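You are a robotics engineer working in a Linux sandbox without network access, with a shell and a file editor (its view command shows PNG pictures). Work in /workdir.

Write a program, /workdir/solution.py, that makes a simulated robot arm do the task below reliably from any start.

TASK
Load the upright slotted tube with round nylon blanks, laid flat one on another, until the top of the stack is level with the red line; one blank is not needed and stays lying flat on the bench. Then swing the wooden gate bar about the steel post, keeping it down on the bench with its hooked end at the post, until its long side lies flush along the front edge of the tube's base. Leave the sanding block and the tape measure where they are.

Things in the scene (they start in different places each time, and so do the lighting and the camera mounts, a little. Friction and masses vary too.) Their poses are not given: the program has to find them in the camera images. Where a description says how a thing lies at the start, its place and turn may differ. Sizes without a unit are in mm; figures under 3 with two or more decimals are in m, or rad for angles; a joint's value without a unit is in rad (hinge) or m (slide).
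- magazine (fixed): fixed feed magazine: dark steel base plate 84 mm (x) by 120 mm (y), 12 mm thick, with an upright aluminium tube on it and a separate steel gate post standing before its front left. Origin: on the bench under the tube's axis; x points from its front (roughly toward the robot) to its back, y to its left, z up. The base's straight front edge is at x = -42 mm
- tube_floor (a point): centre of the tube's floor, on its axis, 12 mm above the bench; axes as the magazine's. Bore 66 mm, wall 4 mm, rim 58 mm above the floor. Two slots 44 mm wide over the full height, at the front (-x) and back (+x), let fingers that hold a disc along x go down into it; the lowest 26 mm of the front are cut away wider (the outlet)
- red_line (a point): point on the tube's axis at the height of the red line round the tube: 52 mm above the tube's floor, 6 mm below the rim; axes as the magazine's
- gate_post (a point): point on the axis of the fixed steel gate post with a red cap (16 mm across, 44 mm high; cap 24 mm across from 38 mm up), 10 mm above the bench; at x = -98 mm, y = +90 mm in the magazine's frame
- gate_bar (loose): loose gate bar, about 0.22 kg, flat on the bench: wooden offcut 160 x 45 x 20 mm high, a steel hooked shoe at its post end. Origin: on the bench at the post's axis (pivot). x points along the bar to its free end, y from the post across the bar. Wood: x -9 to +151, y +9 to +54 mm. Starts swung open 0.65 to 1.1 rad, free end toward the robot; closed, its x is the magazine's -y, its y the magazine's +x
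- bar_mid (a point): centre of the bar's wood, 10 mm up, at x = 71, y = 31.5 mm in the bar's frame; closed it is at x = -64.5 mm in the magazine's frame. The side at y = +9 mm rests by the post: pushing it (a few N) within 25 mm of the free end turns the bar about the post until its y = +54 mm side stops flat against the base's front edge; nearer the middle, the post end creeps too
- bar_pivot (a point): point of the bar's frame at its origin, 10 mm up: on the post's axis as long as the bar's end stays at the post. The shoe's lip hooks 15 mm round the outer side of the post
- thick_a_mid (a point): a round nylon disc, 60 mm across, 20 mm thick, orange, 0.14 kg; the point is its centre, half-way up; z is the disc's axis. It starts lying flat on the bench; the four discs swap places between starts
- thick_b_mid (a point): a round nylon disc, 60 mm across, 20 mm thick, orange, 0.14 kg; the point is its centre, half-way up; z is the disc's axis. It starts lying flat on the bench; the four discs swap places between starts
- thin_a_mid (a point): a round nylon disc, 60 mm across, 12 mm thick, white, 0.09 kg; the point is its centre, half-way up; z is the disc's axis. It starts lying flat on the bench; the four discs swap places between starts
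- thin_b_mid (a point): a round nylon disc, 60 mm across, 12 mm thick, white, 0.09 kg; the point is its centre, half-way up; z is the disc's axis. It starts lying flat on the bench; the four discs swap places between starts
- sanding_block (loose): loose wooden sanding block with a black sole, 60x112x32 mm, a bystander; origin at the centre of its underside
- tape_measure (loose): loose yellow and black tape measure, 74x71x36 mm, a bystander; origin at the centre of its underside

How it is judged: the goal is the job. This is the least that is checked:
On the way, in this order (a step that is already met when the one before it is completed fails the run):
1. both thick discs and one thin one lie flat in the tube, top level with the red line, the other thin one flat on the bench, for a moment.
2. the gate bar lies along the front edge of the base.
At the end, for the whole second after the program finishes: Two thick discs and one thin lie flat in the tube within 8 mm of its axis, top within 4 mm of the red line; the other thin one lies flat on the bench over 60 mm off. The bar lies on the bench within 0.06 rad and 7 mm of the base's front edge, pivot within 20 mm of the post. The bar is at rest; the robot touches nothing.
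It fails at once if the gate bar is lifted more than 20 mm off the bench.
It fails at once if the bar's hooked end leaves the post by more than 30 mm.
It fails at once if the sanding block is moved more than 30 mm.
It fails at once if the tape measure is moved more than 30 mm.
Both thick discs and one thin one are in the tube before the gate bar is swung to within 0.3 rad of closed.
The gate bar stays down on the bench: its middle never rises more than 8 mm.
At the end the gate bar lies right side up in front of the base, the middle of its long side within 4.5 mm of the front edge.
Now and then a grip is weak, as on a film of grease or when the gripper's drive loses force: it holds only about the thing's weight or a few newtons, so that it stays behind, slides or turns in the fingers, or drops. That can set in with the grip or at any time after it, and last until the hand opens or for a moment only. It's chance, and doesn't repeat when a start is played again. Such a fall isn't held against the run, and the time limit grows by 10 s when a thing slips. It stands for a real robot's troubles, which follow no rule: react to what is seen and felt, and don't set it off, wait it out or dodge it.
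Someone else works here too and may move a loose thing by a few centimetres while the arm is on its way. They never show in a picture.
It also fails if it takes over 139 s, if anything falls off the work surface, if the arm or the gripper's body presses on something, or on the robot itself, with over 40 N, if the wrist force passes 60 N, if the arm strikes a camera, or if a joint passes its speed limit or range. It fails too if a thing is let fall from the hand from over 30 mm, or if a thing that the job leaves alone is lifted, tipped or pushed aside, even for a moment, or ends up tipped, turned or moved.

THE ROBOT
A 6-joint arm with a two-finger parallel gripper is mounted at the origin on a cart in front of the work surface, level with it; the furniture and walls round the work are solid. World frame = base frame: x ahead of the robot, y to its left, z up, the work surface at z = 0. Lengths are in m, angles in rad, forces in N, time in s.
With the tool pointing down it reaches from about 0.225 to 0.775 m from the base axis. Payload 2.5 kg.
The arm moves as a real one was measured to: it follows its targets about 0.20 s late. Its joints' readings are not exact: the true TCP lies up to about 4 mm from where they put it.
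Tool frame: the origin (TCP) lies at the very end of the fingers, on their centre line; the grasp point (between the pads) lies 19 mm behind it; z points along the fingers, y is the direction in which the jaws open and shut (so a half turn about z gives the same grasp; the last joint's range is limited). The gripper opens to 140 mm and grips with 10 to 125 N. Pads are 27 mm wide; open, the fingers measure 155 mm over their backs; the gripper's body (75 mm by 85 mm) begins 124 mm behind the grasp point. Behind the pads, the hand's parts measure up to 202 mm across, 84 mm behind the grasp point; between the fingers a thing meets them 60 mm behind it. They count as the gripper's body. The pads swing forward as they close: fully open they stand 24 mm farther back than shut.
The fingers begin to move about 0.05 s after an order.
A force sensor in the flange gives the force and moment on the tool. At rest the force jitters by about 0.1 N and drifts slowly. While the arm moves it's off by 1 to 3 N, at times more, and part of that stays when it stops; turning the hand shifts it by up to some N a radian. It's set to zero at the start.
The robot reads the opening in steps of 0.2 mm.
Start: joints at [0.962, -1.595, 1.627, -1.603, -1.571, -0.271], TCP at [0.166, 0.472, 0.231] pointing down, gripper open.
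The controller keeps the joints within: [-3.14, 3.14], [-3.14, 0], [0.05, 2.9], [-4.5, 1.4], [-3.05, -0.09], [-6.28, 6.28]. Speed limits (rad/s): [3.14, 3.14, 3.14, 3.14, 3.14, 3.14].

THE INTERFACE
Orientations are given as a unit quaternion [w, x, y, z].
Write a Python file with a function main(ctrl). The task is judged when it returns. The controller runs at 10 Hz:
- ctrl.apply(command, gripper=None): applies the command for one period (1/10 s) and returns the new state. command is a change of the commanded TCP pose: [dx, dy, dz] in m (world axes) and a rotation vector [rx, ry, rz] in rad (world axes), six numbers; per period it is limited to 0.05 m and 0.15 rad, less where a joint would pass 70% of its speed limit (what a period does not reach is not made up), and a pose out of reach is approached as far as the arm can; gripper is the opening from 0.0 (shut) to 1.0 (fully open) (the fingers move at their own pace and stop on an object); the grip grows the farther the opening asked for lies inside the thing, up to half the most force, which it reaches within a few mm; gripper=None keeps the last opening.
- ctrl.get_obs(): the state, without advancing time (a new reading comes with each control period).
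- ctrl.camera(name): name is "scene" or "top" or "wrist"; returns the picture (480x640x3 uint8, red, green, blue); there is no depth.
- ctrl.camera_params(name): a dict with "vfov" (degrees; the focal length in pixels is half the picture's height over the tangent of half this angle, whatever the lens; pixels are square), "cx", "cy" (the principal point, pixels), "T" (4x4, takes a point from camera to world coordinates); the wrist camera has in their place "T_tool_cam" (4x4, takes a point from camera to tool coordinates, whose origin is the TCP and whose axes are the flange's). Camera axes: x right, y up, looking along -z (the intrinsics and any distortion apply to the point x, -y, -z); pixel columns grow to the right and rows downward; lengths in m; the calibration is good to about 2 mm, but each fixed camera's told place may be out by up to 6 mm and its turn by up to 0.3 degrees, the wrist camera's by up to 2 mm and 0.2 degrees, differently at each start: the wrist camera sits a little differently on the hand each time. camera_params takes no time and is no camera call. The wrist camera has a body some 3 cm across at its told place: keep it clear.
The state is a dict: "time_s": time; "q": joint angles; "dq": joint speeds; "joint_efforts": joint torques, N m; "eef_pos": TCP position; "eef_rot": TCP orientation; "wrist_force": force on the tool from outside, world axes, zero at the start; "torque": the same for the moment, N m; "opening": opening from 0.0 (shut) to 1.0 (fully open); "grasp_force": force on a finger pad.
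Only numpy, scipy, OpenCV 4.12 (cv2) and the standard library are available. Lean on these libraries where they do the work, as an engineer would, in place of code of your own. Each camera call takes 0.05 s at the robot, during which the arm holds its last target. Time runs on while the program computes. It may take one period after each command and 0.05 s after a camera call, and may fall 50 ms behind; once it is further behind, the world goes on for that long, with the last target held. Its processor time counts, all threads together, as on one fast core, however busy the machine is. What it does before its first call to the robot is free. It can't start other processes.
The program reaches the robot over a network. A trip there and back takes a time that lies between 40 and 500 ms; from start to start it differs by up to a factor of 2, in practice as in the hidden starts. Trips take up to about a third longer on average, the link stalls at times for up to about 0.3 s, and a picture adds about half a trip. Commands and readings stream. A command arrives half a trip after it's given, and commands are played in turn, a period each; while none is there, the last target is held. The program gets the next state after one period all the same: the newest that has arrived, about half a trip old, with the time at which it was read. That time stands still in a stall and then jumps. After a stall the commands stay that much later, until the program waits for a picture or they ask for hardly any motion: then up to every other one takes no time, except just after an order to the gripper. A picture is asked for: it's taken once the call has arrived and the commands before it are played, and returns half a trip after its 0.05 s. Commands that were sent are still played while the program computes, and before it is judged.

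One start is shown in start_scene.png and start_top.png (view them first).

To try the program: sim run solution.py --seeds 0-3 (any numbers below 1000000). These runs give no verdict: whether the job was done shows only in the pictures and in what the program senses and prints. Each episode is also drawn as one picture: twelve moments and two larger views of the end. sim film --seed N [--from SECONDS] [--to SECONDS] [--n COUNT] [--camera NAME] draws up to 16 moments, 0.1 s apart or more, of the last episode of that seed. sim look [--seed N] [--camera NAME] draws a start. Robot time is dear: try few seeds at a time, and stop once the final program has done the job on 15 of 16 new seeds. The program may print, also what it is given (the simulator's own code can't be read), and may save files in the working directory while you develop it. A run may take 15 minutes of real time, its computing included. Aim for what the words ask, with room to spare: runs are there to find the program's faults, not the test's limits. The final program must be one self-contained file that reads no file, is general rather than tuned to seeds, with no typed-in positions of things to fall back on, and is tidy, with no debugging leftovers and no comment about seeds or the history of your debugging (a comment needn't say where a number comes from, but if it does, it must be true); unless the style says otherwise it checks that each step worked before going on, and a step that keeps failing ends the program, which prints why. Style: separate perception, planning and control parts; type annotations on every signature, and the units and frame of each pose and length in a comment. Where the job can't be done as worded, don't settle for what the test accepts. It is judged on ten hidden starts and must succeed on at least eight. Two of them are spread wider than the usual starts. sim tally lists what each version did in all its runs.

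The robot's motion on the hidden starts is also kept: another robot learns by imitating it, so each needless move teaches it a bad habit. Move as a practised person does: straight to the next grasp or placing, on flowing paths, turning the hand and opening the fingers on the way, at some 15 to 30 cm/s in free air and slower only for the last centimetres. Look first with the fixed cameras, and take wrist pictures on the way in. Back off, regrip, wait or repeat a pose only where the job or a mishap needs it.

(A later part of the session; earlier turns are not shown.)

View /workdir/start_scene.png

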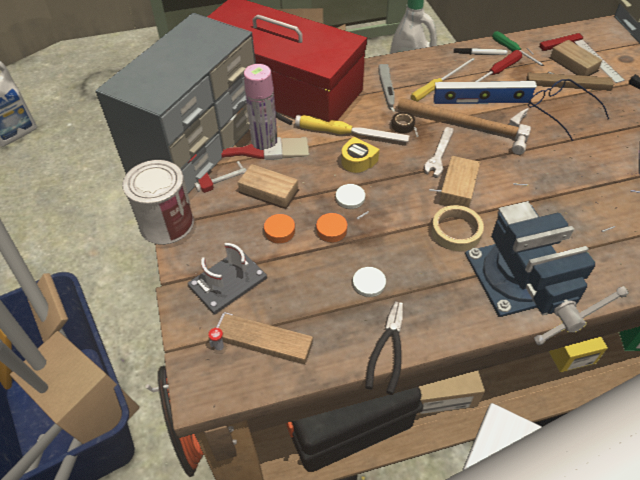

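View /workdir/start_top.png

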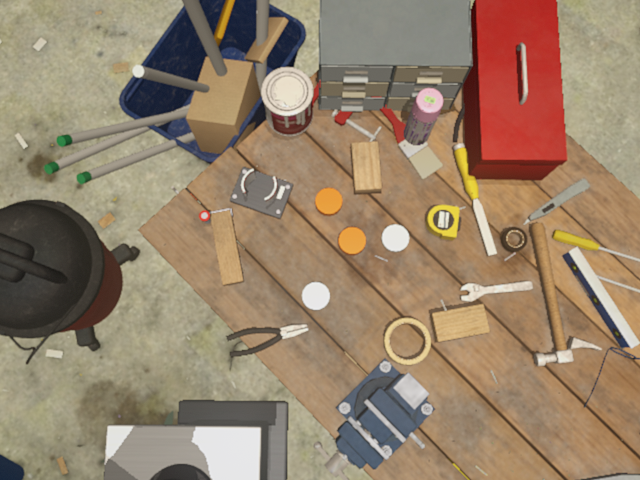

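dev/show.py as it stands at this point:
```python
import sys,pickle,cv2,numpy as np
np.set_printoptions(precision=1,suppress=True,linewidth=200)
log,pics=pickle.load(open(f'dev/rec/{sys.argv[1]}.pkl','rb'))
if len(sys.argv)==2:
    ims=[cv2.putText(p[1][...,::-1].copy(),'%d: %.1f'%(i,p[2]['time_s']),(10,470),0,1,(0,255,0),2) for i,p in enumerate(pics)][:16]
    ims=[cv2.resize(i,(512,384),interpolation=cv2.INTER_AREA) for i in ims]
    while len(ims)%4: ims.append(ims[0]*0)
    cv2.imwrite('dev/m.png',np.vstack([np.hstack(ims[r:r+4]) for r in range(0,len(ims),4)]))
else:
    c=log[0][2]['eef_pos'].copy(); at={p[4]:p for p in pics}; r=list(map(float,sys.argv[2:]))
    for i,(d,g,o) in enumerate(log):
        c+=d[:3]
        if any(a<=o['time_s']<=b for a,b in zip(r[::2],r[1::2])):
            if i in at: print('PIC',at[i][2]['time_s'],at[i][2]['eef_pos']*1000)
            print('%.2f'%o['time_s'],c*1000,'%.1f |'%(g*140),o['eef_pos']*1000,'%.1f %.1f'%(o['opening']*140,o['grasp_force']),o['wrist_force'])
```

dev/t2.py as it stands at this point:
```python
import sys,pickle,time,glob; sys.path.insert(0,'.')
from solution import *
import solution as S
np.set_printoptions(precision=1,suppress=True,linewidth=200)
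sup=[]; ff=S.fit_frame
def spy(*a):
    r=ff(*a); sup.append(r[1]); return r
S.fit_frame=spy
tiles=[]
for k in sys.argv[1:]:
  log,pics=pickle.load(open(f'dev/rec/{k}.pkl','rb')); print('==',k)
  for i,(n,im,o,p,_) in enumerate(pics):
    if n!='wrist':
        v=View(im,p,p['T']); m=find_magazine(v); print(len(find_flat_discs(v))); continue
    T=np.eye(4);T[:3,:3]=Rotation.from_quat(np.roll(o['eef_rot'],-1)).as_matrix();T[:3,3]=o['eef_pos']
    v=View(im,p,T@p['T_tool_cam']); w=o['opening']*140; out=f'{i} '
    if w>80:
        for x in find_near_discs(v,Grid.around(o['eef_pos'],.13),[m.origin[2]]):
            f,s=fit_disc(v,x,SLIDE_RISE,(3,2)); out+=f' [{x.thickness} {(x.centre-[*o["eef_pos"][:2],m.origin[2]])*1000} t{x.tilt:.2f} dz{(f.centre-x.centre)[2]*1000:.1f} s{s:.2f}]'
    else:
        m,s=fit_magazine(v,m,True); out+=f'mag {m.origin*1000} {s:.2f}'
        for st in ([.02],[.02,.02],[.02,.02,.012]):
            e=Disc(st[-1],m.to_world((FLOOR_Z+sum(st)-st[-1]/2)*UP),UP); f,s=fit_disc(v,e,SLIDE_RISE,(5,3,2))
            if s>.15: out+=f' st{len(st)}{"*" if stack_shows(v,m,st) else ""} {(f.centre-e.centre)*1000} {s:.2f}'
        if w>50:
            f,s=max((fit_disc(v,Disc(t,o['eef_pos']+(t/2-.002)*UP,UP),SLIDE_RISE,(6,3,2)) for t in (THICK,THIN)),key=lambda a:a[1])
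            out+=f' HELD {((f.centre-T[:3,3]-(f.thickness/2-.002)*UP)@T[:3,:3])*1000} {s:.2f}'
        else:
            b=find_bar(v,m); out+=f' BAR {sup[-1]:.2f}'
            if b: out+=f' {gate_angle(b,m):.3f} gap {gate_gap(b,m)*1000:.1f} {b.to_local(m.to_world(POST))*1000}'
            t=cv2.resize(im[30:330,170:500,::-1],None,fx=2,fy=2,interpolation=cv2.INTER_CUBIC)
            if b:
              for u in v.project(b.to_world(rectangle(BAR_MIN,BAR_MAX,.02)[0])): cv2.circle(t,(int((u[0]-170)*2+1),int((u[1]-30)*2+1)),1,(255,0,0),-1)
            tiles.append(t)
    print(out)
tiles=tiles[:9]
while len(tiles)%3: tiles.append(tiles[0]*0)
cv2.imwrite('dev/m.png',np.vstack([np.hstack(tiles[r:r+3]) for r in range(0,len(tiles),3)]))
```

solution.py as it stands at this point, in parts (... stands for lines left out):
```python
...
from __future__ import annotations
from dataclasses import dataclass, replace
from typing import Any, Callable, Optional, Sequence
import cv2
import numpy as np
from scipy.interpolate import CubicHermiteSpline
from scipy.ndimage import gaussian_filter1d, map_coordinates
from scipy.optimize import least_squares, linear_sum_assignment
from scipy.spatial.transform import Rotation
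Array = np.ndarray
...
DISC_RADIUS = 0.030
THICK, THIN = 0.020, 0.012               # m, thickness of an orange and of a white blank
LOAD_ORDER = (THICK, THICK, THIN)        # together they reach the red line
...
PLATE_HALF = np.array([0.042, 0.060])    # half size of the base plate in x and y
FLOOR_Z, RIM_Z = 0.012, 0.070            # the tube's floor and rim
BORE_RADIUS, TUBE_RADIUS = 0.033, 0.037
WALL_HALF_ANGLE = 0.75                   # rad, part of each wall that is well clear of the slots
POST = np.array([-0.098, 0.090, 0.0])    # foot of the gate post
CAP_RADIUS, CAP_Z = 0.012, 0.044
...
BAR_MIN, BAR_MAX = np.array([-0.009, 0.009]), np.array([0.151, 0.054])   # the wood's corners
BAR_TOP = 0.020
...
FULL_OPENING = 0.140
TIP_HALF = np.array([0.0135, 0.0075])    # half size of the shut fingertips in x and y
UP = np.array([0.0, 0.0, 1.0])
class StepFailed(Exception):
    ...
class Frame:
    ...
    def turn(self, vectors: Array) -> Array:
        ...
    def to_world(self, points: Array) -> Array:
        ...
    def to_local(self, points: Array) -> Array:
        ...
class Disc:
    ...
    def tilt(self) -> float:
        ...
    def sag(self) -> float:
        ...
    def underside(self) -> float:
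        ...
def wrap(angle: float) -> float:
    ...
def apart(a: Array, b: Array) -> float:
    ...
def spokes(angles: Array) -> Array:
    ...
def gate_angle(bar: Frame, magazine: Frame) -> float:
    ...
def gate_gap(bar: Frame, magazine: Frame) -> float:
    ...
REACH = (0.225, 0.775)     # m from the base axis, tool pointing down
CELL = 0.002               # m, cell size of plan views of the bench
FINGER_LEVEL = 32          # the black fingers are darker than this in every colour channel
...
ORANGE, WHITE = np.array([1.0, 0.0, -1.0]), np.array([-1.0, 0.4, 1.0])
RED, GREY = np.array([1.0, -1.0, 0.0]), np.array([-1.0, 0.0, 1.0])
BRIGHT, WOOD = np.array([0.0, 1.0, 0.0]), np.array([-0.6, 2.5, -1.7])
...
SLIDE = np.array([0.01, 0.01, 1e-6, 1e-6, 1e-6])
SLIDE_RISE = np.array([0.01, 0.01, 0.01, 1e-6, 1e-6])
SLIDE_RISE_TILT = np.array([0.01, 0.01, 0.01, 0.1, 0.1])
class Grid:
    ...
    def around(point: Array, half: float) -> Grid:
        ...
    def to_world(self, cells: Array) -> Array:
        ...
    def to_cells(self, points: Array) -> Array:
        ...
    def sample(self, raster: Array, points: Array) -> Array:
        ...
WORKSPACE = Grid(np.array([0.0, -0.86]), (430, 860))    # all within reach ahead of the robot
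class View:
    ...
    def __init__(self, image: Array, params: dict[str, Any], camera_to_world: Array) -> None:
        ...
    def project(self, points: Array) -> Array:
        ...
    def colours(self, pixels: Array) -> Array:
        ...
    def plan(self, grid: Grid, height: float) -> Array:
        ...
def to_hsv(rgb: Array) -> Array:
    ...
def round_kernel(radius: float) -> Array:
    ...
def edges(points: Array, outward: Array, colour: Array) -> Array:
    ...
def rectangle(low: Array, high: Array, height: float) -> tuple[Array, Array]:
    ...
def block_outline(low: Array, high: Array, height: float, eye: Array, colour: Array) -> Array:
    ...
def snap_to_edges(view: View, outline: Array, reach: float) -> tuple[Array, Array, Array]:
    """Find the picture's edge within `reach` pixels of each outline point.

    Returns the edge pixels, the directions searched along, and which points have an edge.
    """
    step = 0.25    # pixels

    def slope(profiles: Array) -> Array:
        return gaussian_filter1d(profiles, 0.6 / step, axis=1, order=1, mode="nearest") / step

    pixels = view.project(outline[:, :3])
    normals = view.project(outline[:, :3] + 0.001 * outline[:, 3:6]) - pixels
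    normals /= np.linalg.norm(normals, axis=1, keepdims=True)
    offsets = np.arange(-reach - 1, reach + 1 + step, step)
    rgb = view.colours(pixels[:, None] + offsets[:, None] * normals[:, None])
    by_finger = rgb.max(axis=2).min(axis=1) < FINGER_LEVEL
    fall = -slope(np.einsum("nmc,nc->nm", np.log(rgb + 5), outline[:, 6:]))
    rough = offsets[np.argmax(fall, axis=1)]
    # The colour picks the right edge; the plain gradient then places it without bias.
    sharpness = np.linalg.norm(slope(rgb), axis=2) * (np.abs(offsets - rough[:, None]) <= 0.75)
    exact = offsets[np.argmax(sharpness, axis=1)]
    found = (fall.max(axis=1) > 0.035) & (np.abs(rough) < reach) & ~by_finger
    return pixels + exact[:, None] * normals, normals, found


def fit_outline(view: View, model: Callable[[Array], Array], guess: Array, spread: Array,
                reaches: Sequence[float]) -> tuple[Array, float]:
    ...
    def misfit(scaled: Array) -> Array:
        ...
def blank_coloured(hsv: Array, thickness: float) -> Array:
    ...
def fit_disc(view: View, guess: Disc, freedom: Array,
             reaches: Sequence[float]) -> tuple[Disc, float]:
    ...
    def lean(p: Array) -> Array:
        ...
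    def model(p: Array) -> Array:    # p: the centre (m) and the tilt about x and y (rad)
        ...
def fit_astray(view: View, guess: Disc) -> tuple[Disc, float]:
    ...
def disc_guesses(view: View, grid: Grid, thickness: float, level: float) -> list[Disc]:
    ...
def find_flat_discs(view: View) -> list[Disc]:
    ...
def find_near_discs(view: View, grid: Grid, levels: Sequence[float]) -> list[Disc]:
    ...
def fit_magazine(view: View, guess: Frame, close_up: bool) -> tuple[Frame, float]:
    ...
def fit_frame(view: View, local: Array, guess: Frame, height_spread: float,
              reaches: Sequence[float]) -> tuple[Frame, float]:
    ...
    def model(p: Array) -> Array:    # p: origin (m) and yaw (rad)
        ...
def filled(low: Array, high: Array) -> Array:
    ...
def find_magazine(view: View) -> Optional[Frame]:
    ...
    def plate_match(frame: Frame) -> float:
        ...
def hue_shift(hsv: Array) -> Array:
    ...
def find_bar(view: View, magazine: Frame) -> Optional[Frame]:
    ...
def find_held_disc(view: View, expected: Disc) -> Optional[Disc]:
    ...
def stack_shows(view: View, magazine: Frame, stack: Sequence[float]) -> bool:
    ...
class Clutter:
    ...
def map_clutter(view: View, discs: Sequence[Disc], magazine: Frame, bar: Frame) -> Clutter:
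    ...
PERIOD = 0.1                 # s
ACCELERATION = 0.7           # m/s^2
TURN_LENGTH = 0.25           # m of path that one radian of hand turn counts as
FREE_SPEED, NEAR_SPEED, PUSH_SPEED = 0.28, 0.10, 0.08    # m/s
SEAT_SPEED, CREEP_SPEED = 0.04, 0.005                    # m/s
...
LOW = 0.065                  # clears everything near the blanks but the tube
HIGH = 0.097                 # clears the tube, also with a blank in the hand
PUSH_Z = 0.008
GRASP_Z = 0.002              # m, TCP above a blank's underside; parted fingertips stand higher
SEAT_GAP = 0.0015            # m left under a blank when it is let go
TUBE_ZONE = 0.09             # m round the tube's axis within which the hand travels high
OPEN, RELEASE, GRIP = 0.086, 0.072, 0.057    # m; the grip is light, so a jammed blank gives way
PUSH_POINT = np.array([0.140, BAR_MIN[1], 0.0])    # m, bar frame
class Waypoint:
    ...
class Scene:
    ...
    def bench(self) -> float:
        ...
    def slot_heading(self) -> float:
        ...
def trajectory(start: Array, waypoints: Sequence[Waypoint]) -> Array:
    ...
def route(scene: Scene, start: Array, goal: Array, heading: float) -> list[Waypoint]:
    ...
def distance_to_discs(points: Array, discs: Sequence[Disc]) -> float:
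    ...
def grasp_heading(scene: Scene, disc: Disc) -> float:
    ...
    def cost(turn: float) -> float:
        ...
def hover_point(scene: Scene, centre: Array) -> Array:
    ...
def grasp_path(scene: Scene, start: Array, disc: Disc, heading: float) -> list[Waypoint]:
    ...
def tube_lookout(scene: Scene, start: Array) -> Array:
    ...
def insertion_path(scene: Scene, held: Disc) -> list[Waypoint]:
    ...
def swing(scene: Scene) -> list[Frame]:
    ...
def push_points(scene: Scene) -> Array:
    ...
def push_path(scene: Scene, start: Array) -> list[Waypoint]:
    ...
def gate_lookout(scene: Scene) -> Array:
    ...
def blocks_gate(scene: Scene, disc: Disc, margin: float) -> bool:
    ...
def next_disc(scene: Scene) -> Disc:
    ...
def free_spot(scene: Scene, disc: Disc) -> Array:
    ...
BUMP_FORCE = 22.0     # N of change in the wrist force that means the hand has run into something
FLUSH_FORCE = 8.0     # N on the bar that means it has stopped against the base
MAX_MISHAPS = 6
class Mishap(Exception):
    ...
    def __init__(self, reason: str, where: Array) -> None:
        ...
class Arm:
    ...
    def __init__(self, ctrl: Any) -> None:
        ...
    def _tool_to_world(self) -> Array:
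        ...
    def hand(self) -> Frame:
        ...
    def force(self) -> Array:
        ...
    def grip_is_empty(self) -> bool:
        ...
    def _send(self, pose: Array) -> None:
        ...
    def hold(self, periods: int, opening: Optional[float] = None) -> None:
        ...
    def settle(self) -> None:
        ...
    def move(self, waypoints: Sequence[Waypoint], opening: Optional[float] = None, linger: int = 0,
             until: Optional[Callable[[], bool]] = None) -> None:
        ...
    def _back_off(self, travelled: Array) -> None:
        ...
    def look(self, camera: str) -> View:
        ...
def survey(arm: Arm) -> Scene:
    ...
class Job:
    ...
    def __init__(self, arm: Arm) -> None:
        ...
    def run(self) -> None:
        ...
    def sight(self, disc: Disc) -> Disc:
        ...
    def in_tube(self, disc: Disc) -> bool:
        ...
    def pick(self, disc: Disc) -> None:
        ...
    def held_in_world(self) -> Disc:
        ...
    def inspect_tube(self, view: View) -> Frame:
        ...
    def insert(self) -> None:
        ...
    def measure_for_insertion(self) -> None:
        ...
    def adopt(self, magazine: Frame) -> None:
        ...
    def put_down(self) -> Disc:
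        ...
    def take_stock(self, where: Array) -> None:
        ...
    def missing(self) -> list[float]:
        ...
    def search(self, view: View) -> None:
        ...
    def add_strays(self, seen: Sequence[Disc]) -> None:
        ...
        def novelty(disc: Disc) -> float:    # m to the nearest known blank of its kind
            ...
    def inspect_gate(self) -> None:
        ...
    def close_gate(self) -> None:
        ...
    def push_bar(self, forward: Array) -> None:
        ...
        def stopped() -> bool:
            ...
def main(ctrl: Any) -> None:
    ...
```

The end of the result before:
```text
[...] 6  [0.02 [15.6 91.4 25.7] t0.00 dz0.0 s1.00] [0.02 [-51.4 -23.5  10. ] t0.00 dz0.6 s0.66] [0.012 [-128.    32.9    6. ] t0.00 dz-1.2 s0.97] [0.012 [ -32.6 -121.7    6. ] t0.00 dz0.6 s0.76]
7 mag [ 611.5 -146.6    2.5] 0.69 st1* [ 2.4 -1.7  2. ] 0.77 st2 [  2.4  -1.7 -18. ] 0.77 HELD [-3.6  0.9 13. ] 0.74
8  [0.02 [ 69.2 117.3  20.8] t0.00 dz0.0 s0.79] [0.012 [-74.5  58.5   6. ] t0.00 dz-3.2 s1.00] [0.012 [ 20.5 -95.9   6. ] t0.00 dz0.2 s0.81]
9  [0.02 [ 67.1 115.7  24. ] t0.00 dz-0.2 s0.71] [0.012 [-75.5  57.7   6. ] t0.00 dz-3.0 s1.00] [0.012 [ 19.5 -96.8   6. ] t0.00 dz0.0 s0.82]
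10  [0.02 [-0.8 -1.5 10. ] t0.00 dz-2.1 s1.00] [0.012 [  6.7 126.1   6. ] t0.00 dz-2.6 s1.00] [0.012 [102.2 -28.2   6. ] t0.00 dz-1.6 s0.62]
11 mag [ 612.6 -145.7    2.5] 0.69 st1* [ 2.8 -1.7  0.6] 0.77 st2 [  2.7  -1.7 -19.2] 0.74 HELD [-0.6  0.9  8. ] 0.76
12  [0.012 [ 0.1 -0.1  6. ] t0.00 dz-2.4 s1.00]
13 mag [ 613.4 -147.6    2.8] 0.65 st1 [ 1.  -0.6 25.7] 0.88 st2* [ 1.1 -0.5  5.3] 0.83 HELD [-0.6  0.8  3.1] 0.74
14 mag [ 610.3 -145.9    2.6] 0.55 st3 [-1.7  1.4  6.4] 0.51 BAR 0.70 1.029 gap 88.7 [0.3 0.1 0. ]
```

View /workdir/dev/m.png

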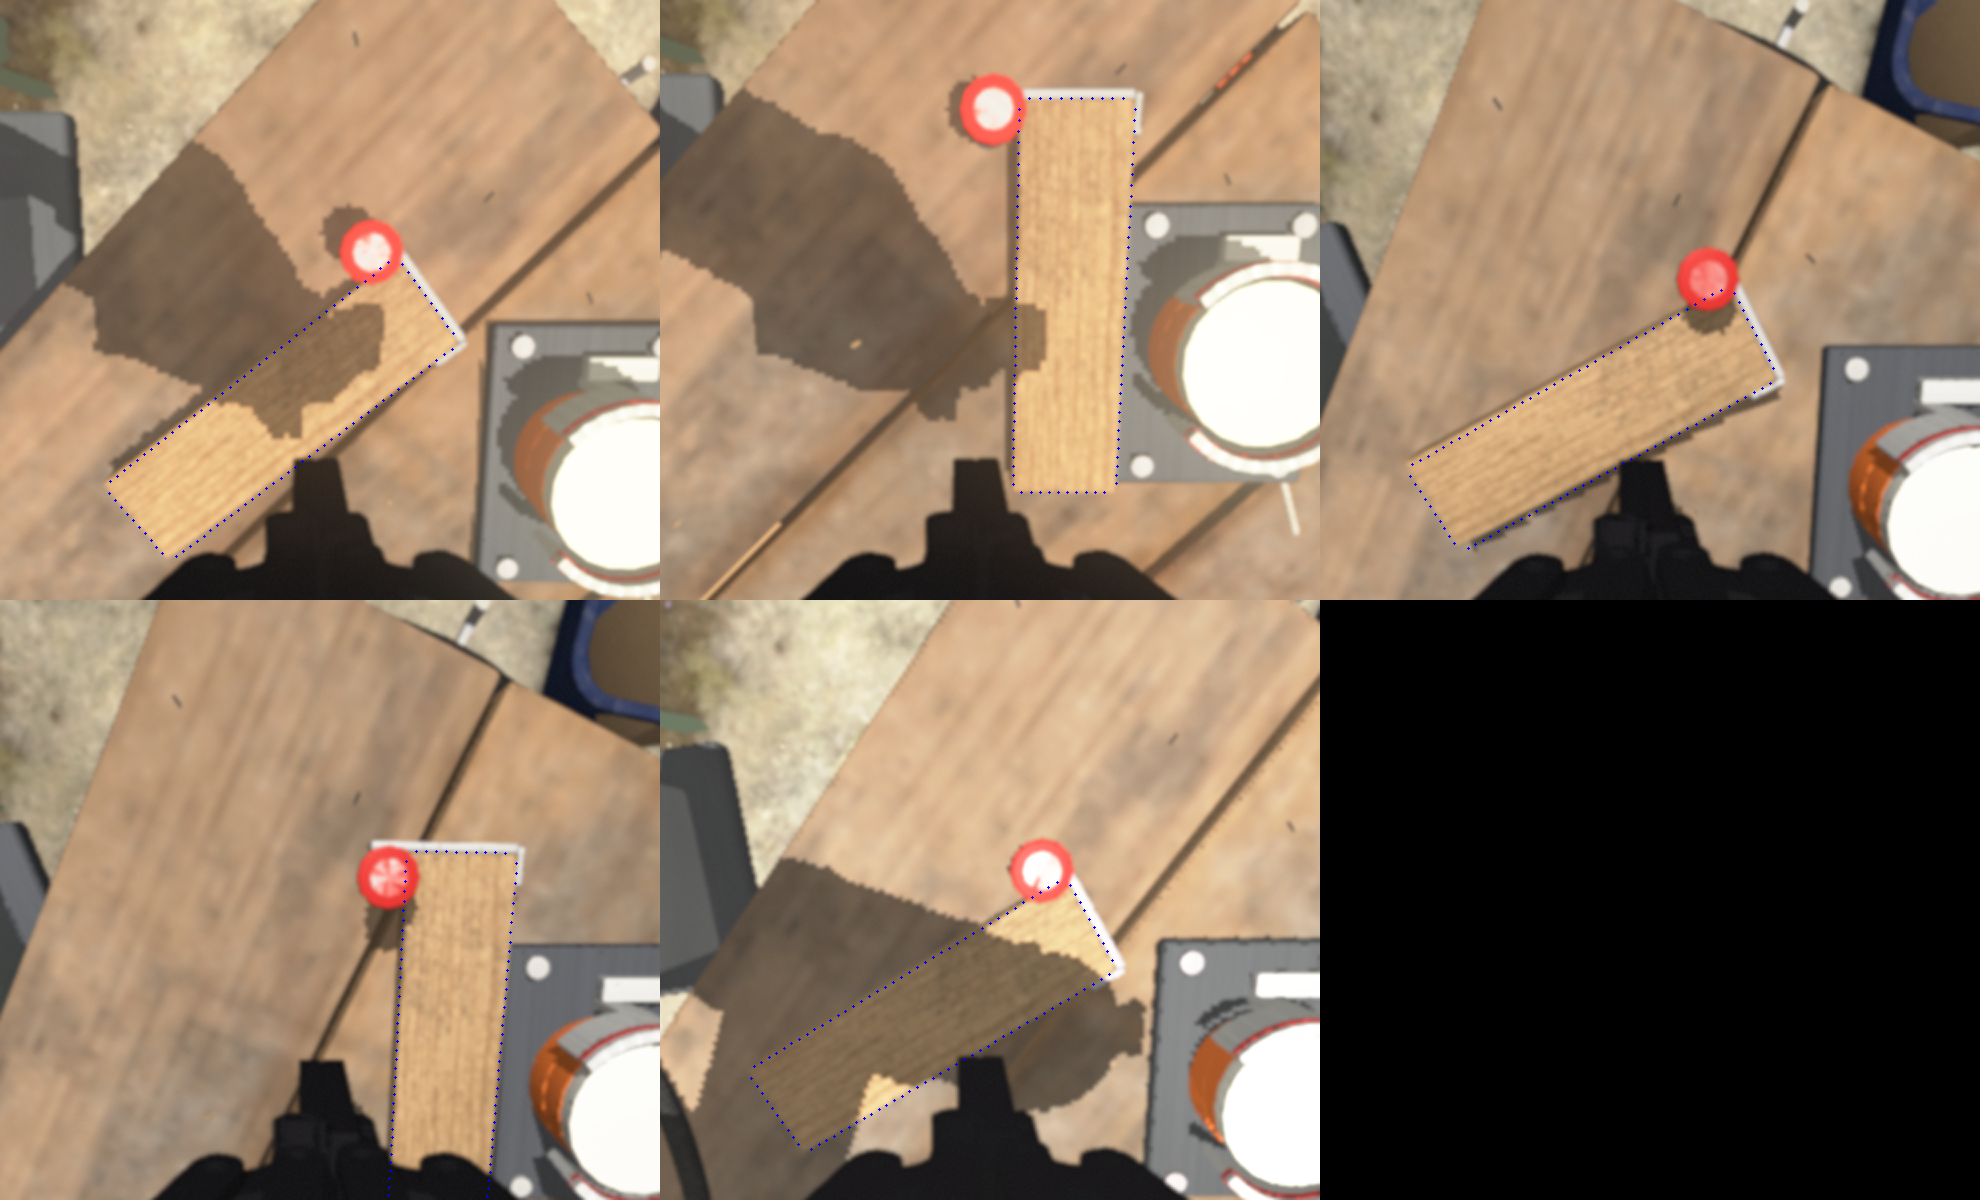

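```bash
cd /workdir; python3 - <<'E'
s=open('solution.py').read()
s=s.replace("    by_finger = rgb.max(axis=2).min(axis=1) < FINGER_LEVEL\n","").replace(" & ~by_finger","")
s=s.replace('''    # The colour picks the right edge; the plain gradient then places it without bias.
    sharpness = np.linalg.norm(slope(rgb), axis=2) * (np.abs(offsets - rough[:, None]) <= 0.75)
    exact = offsets[np.argmax(sharpness, axis=1)]
''','''    # The colour picks the right edge; the gradient in linear light then places it.
    sharpness = np.linalg.norm(slope(rgb ** 2.2), axis=2)
    exact = offsets[np.argmax(sharpness * (np.abs(offsets - rough[:, None]) <= 1.5), axis=1)]
''').replace("np.arange(-reach - 1, reach + 1 + step, step)","np.arange(-reach - 2, reach + 2 + step, step)").replace("(np.abs(rough) < reach)","(np.abs(exact) < reach)")
open('solution.py','w').write(s)
t=open('dev/t2.py').read()
t=t.replace("for i,(n,im,o,p,_) in","gz=log[0][2]['eef_pos'][2]+np.cumsum([l[0][2] for l in log])\n  for i,(n,im,o,p,_) in").replace("-(f.thickness/2-.002)*UP)@","-(f.thickness/2-gz[max(0,_-30):_].min())*UP)@")
open('dev/t2.py','w').write(t)
E
python3 dev/t2.py 90222 62145 12455; python3 dev/show.py 90222 34.5 37.5
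```

```text
== 90222
4
1  [0.02 [  6.8 -11.9  10. ] t0.00 dz1.1 s0.83]
2 mag [ 636.7 -114.     2.9] 0.80 st3 [-2.8 -0.8 20.5] 0.58 HELD [ 1.3 -0.6 -0. ] 0.86
3  [0.02 [  5.2 -11.1  10. ] t0.00 dz-1.7 s0.83] [0.012 [  36.9 -105.3    6. ] t0.00 dz-2.8 s0.74]
4 mag [ 637.8 -111.9    3.6] 0.79 st1 [ 2.3  2.6 -6.6] 0.92 st2 [  2.2   2.6 -26.6] 0.92 HELD [ 0.7 -0.6  0.4] 0.89
5  [0.012 [ 3.7 -8.8  6. ] t0.00 dz-7.5 s0.89]
6 mag [ 638.8 -113.7    3.8] 0.80 st1 [ 0.   1.1 19.7] 0.76 st2* [ 0.1  1.1 -0.6] 0.79 HELD [-1.2 -0.5  4.1] 0.86
7 mag [ 634.7 -112.8    3.5] 0.77 st3* [ 0.6 -1.  -0.9] 0.60 BAR 0.59 0.900 gap 77.7 [ 0.2 -0.2  0. ]
8 mag [ 636.5 -113.4    5.4] 0.72 st3* [ 1.9  0.1 -3.8] 0.72 BAR 0.57 0.002 gap 0.1 [-0.5 -2.   0. ]
== 62145
4
1  [0.02 [ 15.1 -14.2  10. ] t0.00 dz-1.0 s0.82] [0.012 [ -43.  -109.9    6. ] t0.00 dz-5.6 s0.82]
2  [0.02 [-0.1  0.5 10. ] t0.00 dz-7.2 s0.85] [0.012 [-58.8 -95.3   6. ] t0.00 dz-5.0 s0.94]
3 mag [ 654.  -152.8    3.1] 0.82 st3 [-0.2 -1.  21.7] 0.39 HELD [0.2 1.4 1.3] 0.92
4  [0.02 [-3. -4. 10.] t0.00 dz-4.4 s0.81]
5 mag [ 655.2 -150.8    3.9] 0.83 st1* [ 1.3 -0.6 -5.5] 0.88 st2 [  1.3  -0.6 -25.6] 0.83 HELD [-0.7  1.5  2.1] 0.86
6  [0.012 [-1.3  0.   6. ] t0.00 dz-7.4 s0.99]
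7 mag [ 655.7 -146.9    4.1] 0.76 st1 [ 0.2  0.1 15.8] 0.96 st2* [ 0.2  0.1 -4.1] 0.96 HELD [-1.8  1.5  4.2] 0.92
8 mag [ 652.7 -151.2    3. ] 0.65 st3* [ 1.2 -2.3 -3.2] 0.71 BAR 0.46 1.049 gap 91.4 [-0.4  0.9  0. ]
9 mag [ 653.2 -149.8    4.1] 0.55 st3* [ 0.4 -1.  -0.6] 0.65 BAR 0.49 0.023 gap 2.6 [ 1.6 -1.   0. ]
== 12455
4
1  [0.02 [-18.9 -10.5  10. ] t0.00 dz-1.0 s0.96]
2  [0.02 [-0.4 -0.3 10. ] t0.00 dz-1.8 s1.00] [0.02 [  19.6 -129.5   10. ] t0.00 dz3.5 s0.97] [0.012 [111.6  -8.2   6. ] t0.00 dz-1.9 s0.74]
3 mag [ 612.  -147.6    3.3] 0.66 st3 [-4.8 -0.9 19.9] 0.44 HELD [-0.3  0.8  4.7] 1.00
4  [0.02 [ 1.5  2.2 10. ] t0.00 dz-4.2 s0.97] [0.012 [ 92.  122.1   6. ] t0.00 dz-5.3 s0.68]
5 mag [ 612.3 -145.5    3. ] 0.69 st1* [ 2.3 -1.8  1.6] 0.64 st2 [  2.3  -1.8 -18.5] 0.64 HELD [-0.2  0.9  1.3] 1.00
6  [0.02 [15.7 91.5 23.4] t0.00 dz-0.0 s1.00] [0.02 [-51.3 -23.4  10. ] t0.00 dz-1.8 s0.64] [0.012 [-127.7   33.2    6. ] t0.00 dz-4.7 s0.99] [0.012 [ -32.3 -120.5    6. ] t0.00 dz1.1 s0.76]
7 mag [ 611.3 -146.7    3.7] 0.70 st1* [ 2.6 -1.7  0.2] 0.67 st2 [  2.5  -1.7 -19.6] 0.67 HELD [-3.7  0.9  1.9] 1.00
8  [0.02 [ 69.  117.3  19.5] t0.00 dz0.1 s0.69] [0.012 [ 20.4 -94.7   6. ] t0.00 dz0.1 s0.81] [0.012 [-73.5  58.8   6. ] t0.00 dz-7.2 s1.00]
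9  [0.02 [ 67.6 116.1  21.1] t0.00 dz0.2 s0.73] [0.012 [ 19.4 -95.6   6. ] t0.00 dz-0.1 s0.82] [0.012 [-74.4  57.6   6. ] t0.00 dz-6.9 s1.00]
10  [0.02 [-0.6 -1.6 10. ] t0.00 dz-4.9 s1.00] [0.012 [  6.8 125.4   6. ] t0.00 dz-5.3 s1.00] [0.012 [101.4 -27.4   6. ] t0.00 dz-4.9 s0.66]
11 mag [ 612.3 -145.8    3.7] 0.70 st1* [ 3.2 -1.6 -1.4] 0.71 st2 [  3.3  -1.6 -21.6] 0.72 HELD [-0.6  0.9  2. ] 0.97
12  [0.012 [ 0.3 -0.4  6. ] t0.00 dz-6.2 s0.99]
13 mag [ 613.1 -147.6    4.1] 0.67 st1 [ 2.1 -0.4 22.3] 0.81 st2* [ 1.9 -0.4  2.6] 0.79 HELD [-1.   0.9  3.2] 0.96
14 mag [ 610.3 -146.     3. ] 0.63 st3* [ 2.3 -0.8 -2.9] 0.56 BAR 0.57 1.017 gap 88.3 [-0.1  0.6  0. ]
34.55 [ 541.6 -150.9    9.3] 0.0 | [ 518.3 -150.4    9.3] -0.0 0.1 [1.2 1.7 0.3]
34.67 [ 542.1 -150.9    9.3] 0.0 | [ 527.4 -150.9    9.3] -0.0 0.1 [ 0.8  1.2 -0.1]
34.78 [ 542.6 -150.9    9.3] 0.0 | [ 534.5 -151.     9.3] -0.0 0.1 [ 1.3  1.2 -0. ]
34.88 [ 543.1 -150.9    9.3] 0.0 | [ 537.6 -151.     9.3] -0.0 0.1 [1.7 1.4 0.1]
34.98 [ 543.6 -150.9    9.3] 0.0 | [ 539.3 -150.9    9.3] -0.0 0.1 [1.2 1.5 0.5]
35.00 [ 544.1 -150.9    9.3] 0.0 | [ 539.6 -150.9    9.3] -0.0 0.1 [1.2 1.3 0.4]
35.10 [ 544.5 -150.9    9.3] 0.0 | [ 540.5 -150.9    9.3] -0.0 0.1 [1.  1.8 0.5]
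35.27 [ 541.7 -150.9   10.2] 0.0 | [ 541.5 -150.9    9.3] -0.0 0.1 [1.  1.9 0.3]
35.38 [ 534.9 -150.9   13.3] 0.0 | [ 542.  -150.9    9.2] -0.0 0.1 [1.2 1.9 0.1]
35.38 [ 532.5 -150.9   19.9] 0.0 | [ 542.1 -150.9    9.3] -0.0 0.1 [ 0.9  1.8 -0. ]
35.48 [ 532.5 -150.9   32.1] 0.0 | [ 542.5 -150.8    9.2] -0.0 0.7 [-0.1  1.9  0.7]
35.66 [ 532.5 -150.9   50.3] 0.0 | [ 543.2 -150.8    9.2] -0.0 2.1 [-3.1  2.4  2.8]
35.76 [ 532.5 -150.9   71.1] 0.0 | [ 543.4 -150.9    9.2] -0.0 3.8 [-6.2  2.7  5.8]
35.88 [ 532.5 -150.9   86.2] 0.0 | [ 542.9 -150.9    9.4] -0.0 0.2 [ 1.1  1.7 -0.6]
35.97 [ 532.5 -150.9   95.3] 0.0 | [ 540.6 -150.9   10.7] -0.0 0.0 [1.5 1.6 0. ]
36.07 [ 532.5 -150.9   98.3] 0.0 | [ 536.8 -150.9   13.9] -0.0 0.0 [ 1.5  1.9 -0.8]
36.17 [ 532.5 -150.9   98.3] 0.0 | [ 534.2 -150.9   20.4] -0.0 0.0 [ 1.1  1.8 -1.4]
36.25 [ 532.5 -150.9   98.3] 0.0 | [ 533.3 -151.    29.4] -0.0 0.0 [ 1.   1.7 -1. ]
```

```bash
cd /workdir; sed -i 's/slope(rgb \*\* 2.2)/slope(rgb)/; s/rough\[:, None\]) <= 1.5/rough[:, None]) <= 1.0/; s/the gradient in linear light then places it/the plain gradient then places it exactly/' solution.py; python3 dev/t2.py 90222 62145 12455 | grep mag; python3 dev/show.py 12455 33.5 39.2
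```

```text
2 mag [ 636.7 -113.9    2.1] 0.76 st3 [-2.5 -0.7 18.8] 0.57 HELD [ 1.4 -0.6 -0.1] 0.96
4 mag [ 638.1 -111.9    2.6] 0.68 st1* [ 1.5  2.3 -3.9] 0.93 st2 [  1.5   2.3 -23.9] 0.94 HELD [ 0.6 -0.6  0.6] 0.96
6 mag [ 639.2 -113.6    2.8] 0.70 st1 [-1.1  0.8 22.6] 0.86 st2* [-1.   0.8  2.5] 0.86 HELD [-0.1 -0.5  1.6] 0.93
7 mag [ 635.  -112.8    3. ] 0.70 st3* [ 1.5 -0.5 -3. ] 0.62 BAR 0.60 0.906 gap 78.5 [0.1 0.1 0. ]
8 mag [ 636.6 -113.3    5.1] 0.65 st3* [ 1.3  0.2 -2.4] 0.74 BAR 0.57 0.003 gap -0.1 [-0.5 -2.4  0. ]
3 mag [ 654.1 -152.9    2.5] 0.74 st3 [-0.3 -0.8 19.8] 0.39 HELD [0.1 1.4 1. ] 0.92
5 mag [ 655.4 -150.8    3.1] 0.81 st1* [ 0.7 -0.7 -3. ] 0.90 st2 [  0.7  -0.7 -23. ] 0.90 HELD [-0.6  1.5  1.6] 0.94
7 mag [ 655.7 -146.9    3.2] 0.73 st1 [ 0.1 -0.1 18.1] 0.99 st2* [ 0.1 -0.1 -1.9] 0.99 HELD [-1.   1.4  2.2] 0.92
8 mag [ 652.6 -151.2    2. ] 0.49 st3* [-0.7  0.1  2.1] 0.68 BAR 0.54 1.055 gap 91.7 [-0.3  0.7  0. ]
9 mag [ 653.6 -150.2    3. ] 0.50 st3* [-0.5  0.1  2.2] 0.64 BAR 0.52 0.021 gap 2.6 [ 1.3 -0.9  0. ]
3 mag [ 612.2 -147.5    2.5] 0.65 st3 [-4.4 -0.9 18.5] 0.46 HELD [-0.1  0.9  4.7] 0.96
5 mag [ 612.4 -145.4    2.2] 0.70 st1* [ 2.  -1.9  3.5] 0.64 st2 [  2.   -1.9 -16.4] 0.64 HELD [-0.   0.9  1.4] 0.97
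7 mag [ 611.4 -146.6    2.6] 0.68 st1* [ 2.3 -1.8  2.3] 0.76 st2 [  2.4  -1.8 -18. ] 0.76 HELD [-3.5  0.9  2.1] 0.92
11 mag [ 612.5 -145.7    3. ] 0.67 st1* [ 2.8 -1.7  0.3] 0.72 st2 [  2.8  -1.7 -19.6] 0.72 HELD [-0.5  0.9  2. ] 0.96
13 mag [ 613.3 -147.5    3. ] 0.64 st1 [ 1.2 -0.6 25.4] 0.88 st2* [ 1.2 -0.5  5.2] 0.83 HELD [-0.6  0.9  2.3] 0.93
14 mag [ 610.4 -146.     2.3] 0.55 st3* [-0.9  1.1  4.9] 0.50 BAR 0.68 1.027 gap 88.8 [0.1 0.3 0. ]
33.53 [ 562.7 -235.1   97.6] 57.0 | [ 555.2 -248.1   81.4] 57.7 22.1 [ 0.4 -1.3 -1.3]
33.60 [ 562.7 -235.1   97.6] 57.0 | [ 556.3 -246.    84. ] 57.7 22.1 [ 0.3 -0.6 -2.1]
33.68 [ 562.7 -235.1   97.6] 57.0 | [ 557.8 -243.5   87.1] 57.7 22.1 [ 0.3  0.3 -2.4]
PIC 34.4 [ 562.6 -235.1   97.5]
34.54 [ 560.3 -237.5   97.6] 57.0 | [ 562.5 -235.1   97.5] 57.7 22.1 [-0.1  0.2 -1.9]
34.67 [ 553.3 -244.5   97.6] 57.0 | [ 562.6 -235.1   97.5] 57.7 22.1 [-0.3 -0.  -1.9]
34.77 [ 541.6 -256.2   97.6] 57.0 | [ 562.6 -235.1   97.5] 57.7 22.1 [-0.3  0.  -2.2]
34.85 [ 525.2 -272.6   97.6] 57.0 | [ 562.6 -235.    97.5] 57.7 22.1 [-0.3  0.1 -2. ]
34.97 [ 506.  -291.8   97.6] 57.0 | [ 562.  -235.7   97.5] 57.7 22.1 [ 0.1  0.5 -1.8]
35.08 [ 488.7 -309.    97.6] 57.0 | [ 559.1 -238.4   97.5] 57.7 22.1 [-0.4  0.5 -1.9]
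35.14 [ 476.1 -321.7   97.5] 57.0 | [ 556.1 -241.5   97.4] 57.7 22.1 [ 0.4  0.7 -1.5]
35.24 [ 468.3 -329.4   94. ] 57.0 | [ 548.5 -249.2   97.5] 57.7 22.1 [ 0.7  1.  -2.5]
35.30 [ 464.3 -333.4   85.6] 57.0 | [ 542.  -255.9   97.5] 57.7 22.1 [ 0.7  1.5 -1.1]
35.47 [ 463.6 -334.1   70.7] 57.0 | [ 516.6 -281.9   97.6] 57.7 22.1 [ 0.3  0.5 -1.8]
35.58 [ 463.6 -334.1   53.4] 57.0 | [ 498.7 -299.8   97.6] 57.7 22.1 [-0.9  0.6 -1.2]
35.61 [ 463.6 -334.1   42.4] 57.0 | [ 493.8 -304.7   97.5] 57.7 22.1 [-1.9 -1.  -1.8]
35.77 [ 463.6 -334.1   37.5] 57.0 | [ 477.6 -320.5   96.2] 57.7 22.1 [-0.4 -0.2 -1. ]
35.83 [ 463.6 -334.1   33.6] 57.0 | [ 472.8 -325.3   93.8] 57.7 22.1 [-0.3 -0.2 -0.9]
35.96 [ 463.6 -334.1   29.7] 57.0 | [ 467.1 -331.1   84. ] 57.7 22.1 [-0.7  0.2 -0.4]
36.07 [ 463.6 -334.1   25.8] 57.0 | [ 465.  -333.2   69.9] 57.7 22.1 [-0.3 -0.  -1.3]
36.17 [ 463.6 -334.1   22. ] 57.0 | [ 464.1 -333.7   56.4] 57.7 22.1 [-0.5  0.2 -2.4]
36.25 [ 463.6 -334.1   19.2] 57.0 | [ 463.7 -333.9   47.7] 57.7 22.1 [-0.3  0.6 -2. ]
36.38 [ 463.6 -334.1   19.2] 57.0 | [ 463.6 -333.9   39.1] 57.7 22.1 [-0.3  0.4 -1.8]
36.47 [ 463.6 -334.1   19.2] 57.0 | [ 463.5 -334.    34.6] 57.7 22.1 [-0.5 -0.5 -1.6]
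36.57 [ 463.6 -334.1   19.2] 57.0 | [ 463.6 -334.    30.3] 57.7 22.1 [-0.5  0.2 -1.4]
36.67 [ 463.6 -334.1   19.2] 72.0 | [ 463.6 -334.    26.3] 57.7 22.1 [-0.6  0.2 -1.4]
36.76 [ 463.6 -334.1   19.2] 72.0 | [ 463.5 -333.9   23. ] 57.7 22.1 [-0.4 -0.1 -1.7]
36.87 [ 463.6 -334.1   22.2] 72.0 | [ 463.5 -334.    20.5] 57.7 22.1 [-0.7  0.1 -1.8]
36.98 [ 463.6 -334.1   31. ] 72.0 | [ 463.5 -333.9   19.6] 57.7 22.1 [-0.2 -0.  -1.5]
37.03 [ 463.6 -334.1   45.4] 72.0 | [ 463.5 -334.    19.4] 57.7 22.1 [-0.2  0.2 -1.4]
37.17 [ 465.4 -332.6   57.1] 72.0 | [ 463.6 -334.1   19.3] 72.0 0.0 [-0.1  0.3  0.1]
37.25 [ 470.4 -328.4   63.5] 72.0 | [ 463.6 -334.1   19.3] 72.0 0.0 [-0.1  0.2 -0. ]
37.37 [ 479.5 -320.9   65.6] 72.0 | [ 463.6 -334.    20.3] 72.0 0.0 [ 0.1 -0.  -0.2]
37.48 [ 493.2 -309.6   65.6] 72.0 | [ 463.5 -334.    25. ] 72.0 0.0 [ 0.4 -0.3 -0.9]
37.56 [ 511.  -294.9   65.6] 86.0 | [ 463.6 -334.    32.2] 72.0 0.0 [-0.1  0.3 -0.8]
37.67 [ 526.6 -282.1   65.6] 86.0 | [ 464.4 -333.6   44.1] 72.0 0.0 [-0.4 -0.8  0. ]
37.77 [ 537.7 -272.8   65.6] 86.0 | [ 467.2 -331.5   54.6] 72.0 0.0 [-0.8 -0.1  0.6]
37.86 [ 544.4 -267.3   65.6] 86.0 | [ 471.7 -327.8   60. ] 72.0 0.0 [-1.4 -0.6  0.1]
37.97 [ 546.6 -265.5   65.6] 86.0 | [ 481.4 -319.9   63.7] 76.0 0.0 [-0.9 -0.5  0. ]
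38.05 [ 546.6 -265.5   65.6] 86.0 | [ 492.  -311.1   64.7] 86.0 0.0 [-0.2 -0.6  0.2]
38.16 [ 546.6 -265.5   65.6] 86.0 | [ 508.3 -297.8   65.4] 86.0 0.0 [-0.7  0.2 -0.4]
38.25 [ 546.6 -265.5   65.6] 86.0 | [ 521.3 -287.    65.6] 86.0 0.0 [-0.3  0.6  0.5]
PIC 38.9083 [ 546.5 -265.5   65.6]
39.09 [ 546.6 -265.5   63.6] 86.0 | [ 546.6 -265.5   65.7] 86.0 0.0 [-0.6  0.1 -0.1]
39.17 [ 546.6 -265.5   57.3] 86.0 | [ 546.6 -265.5   65.6] 86.0 0.0 [-0.4  0.1 -0.1]
```

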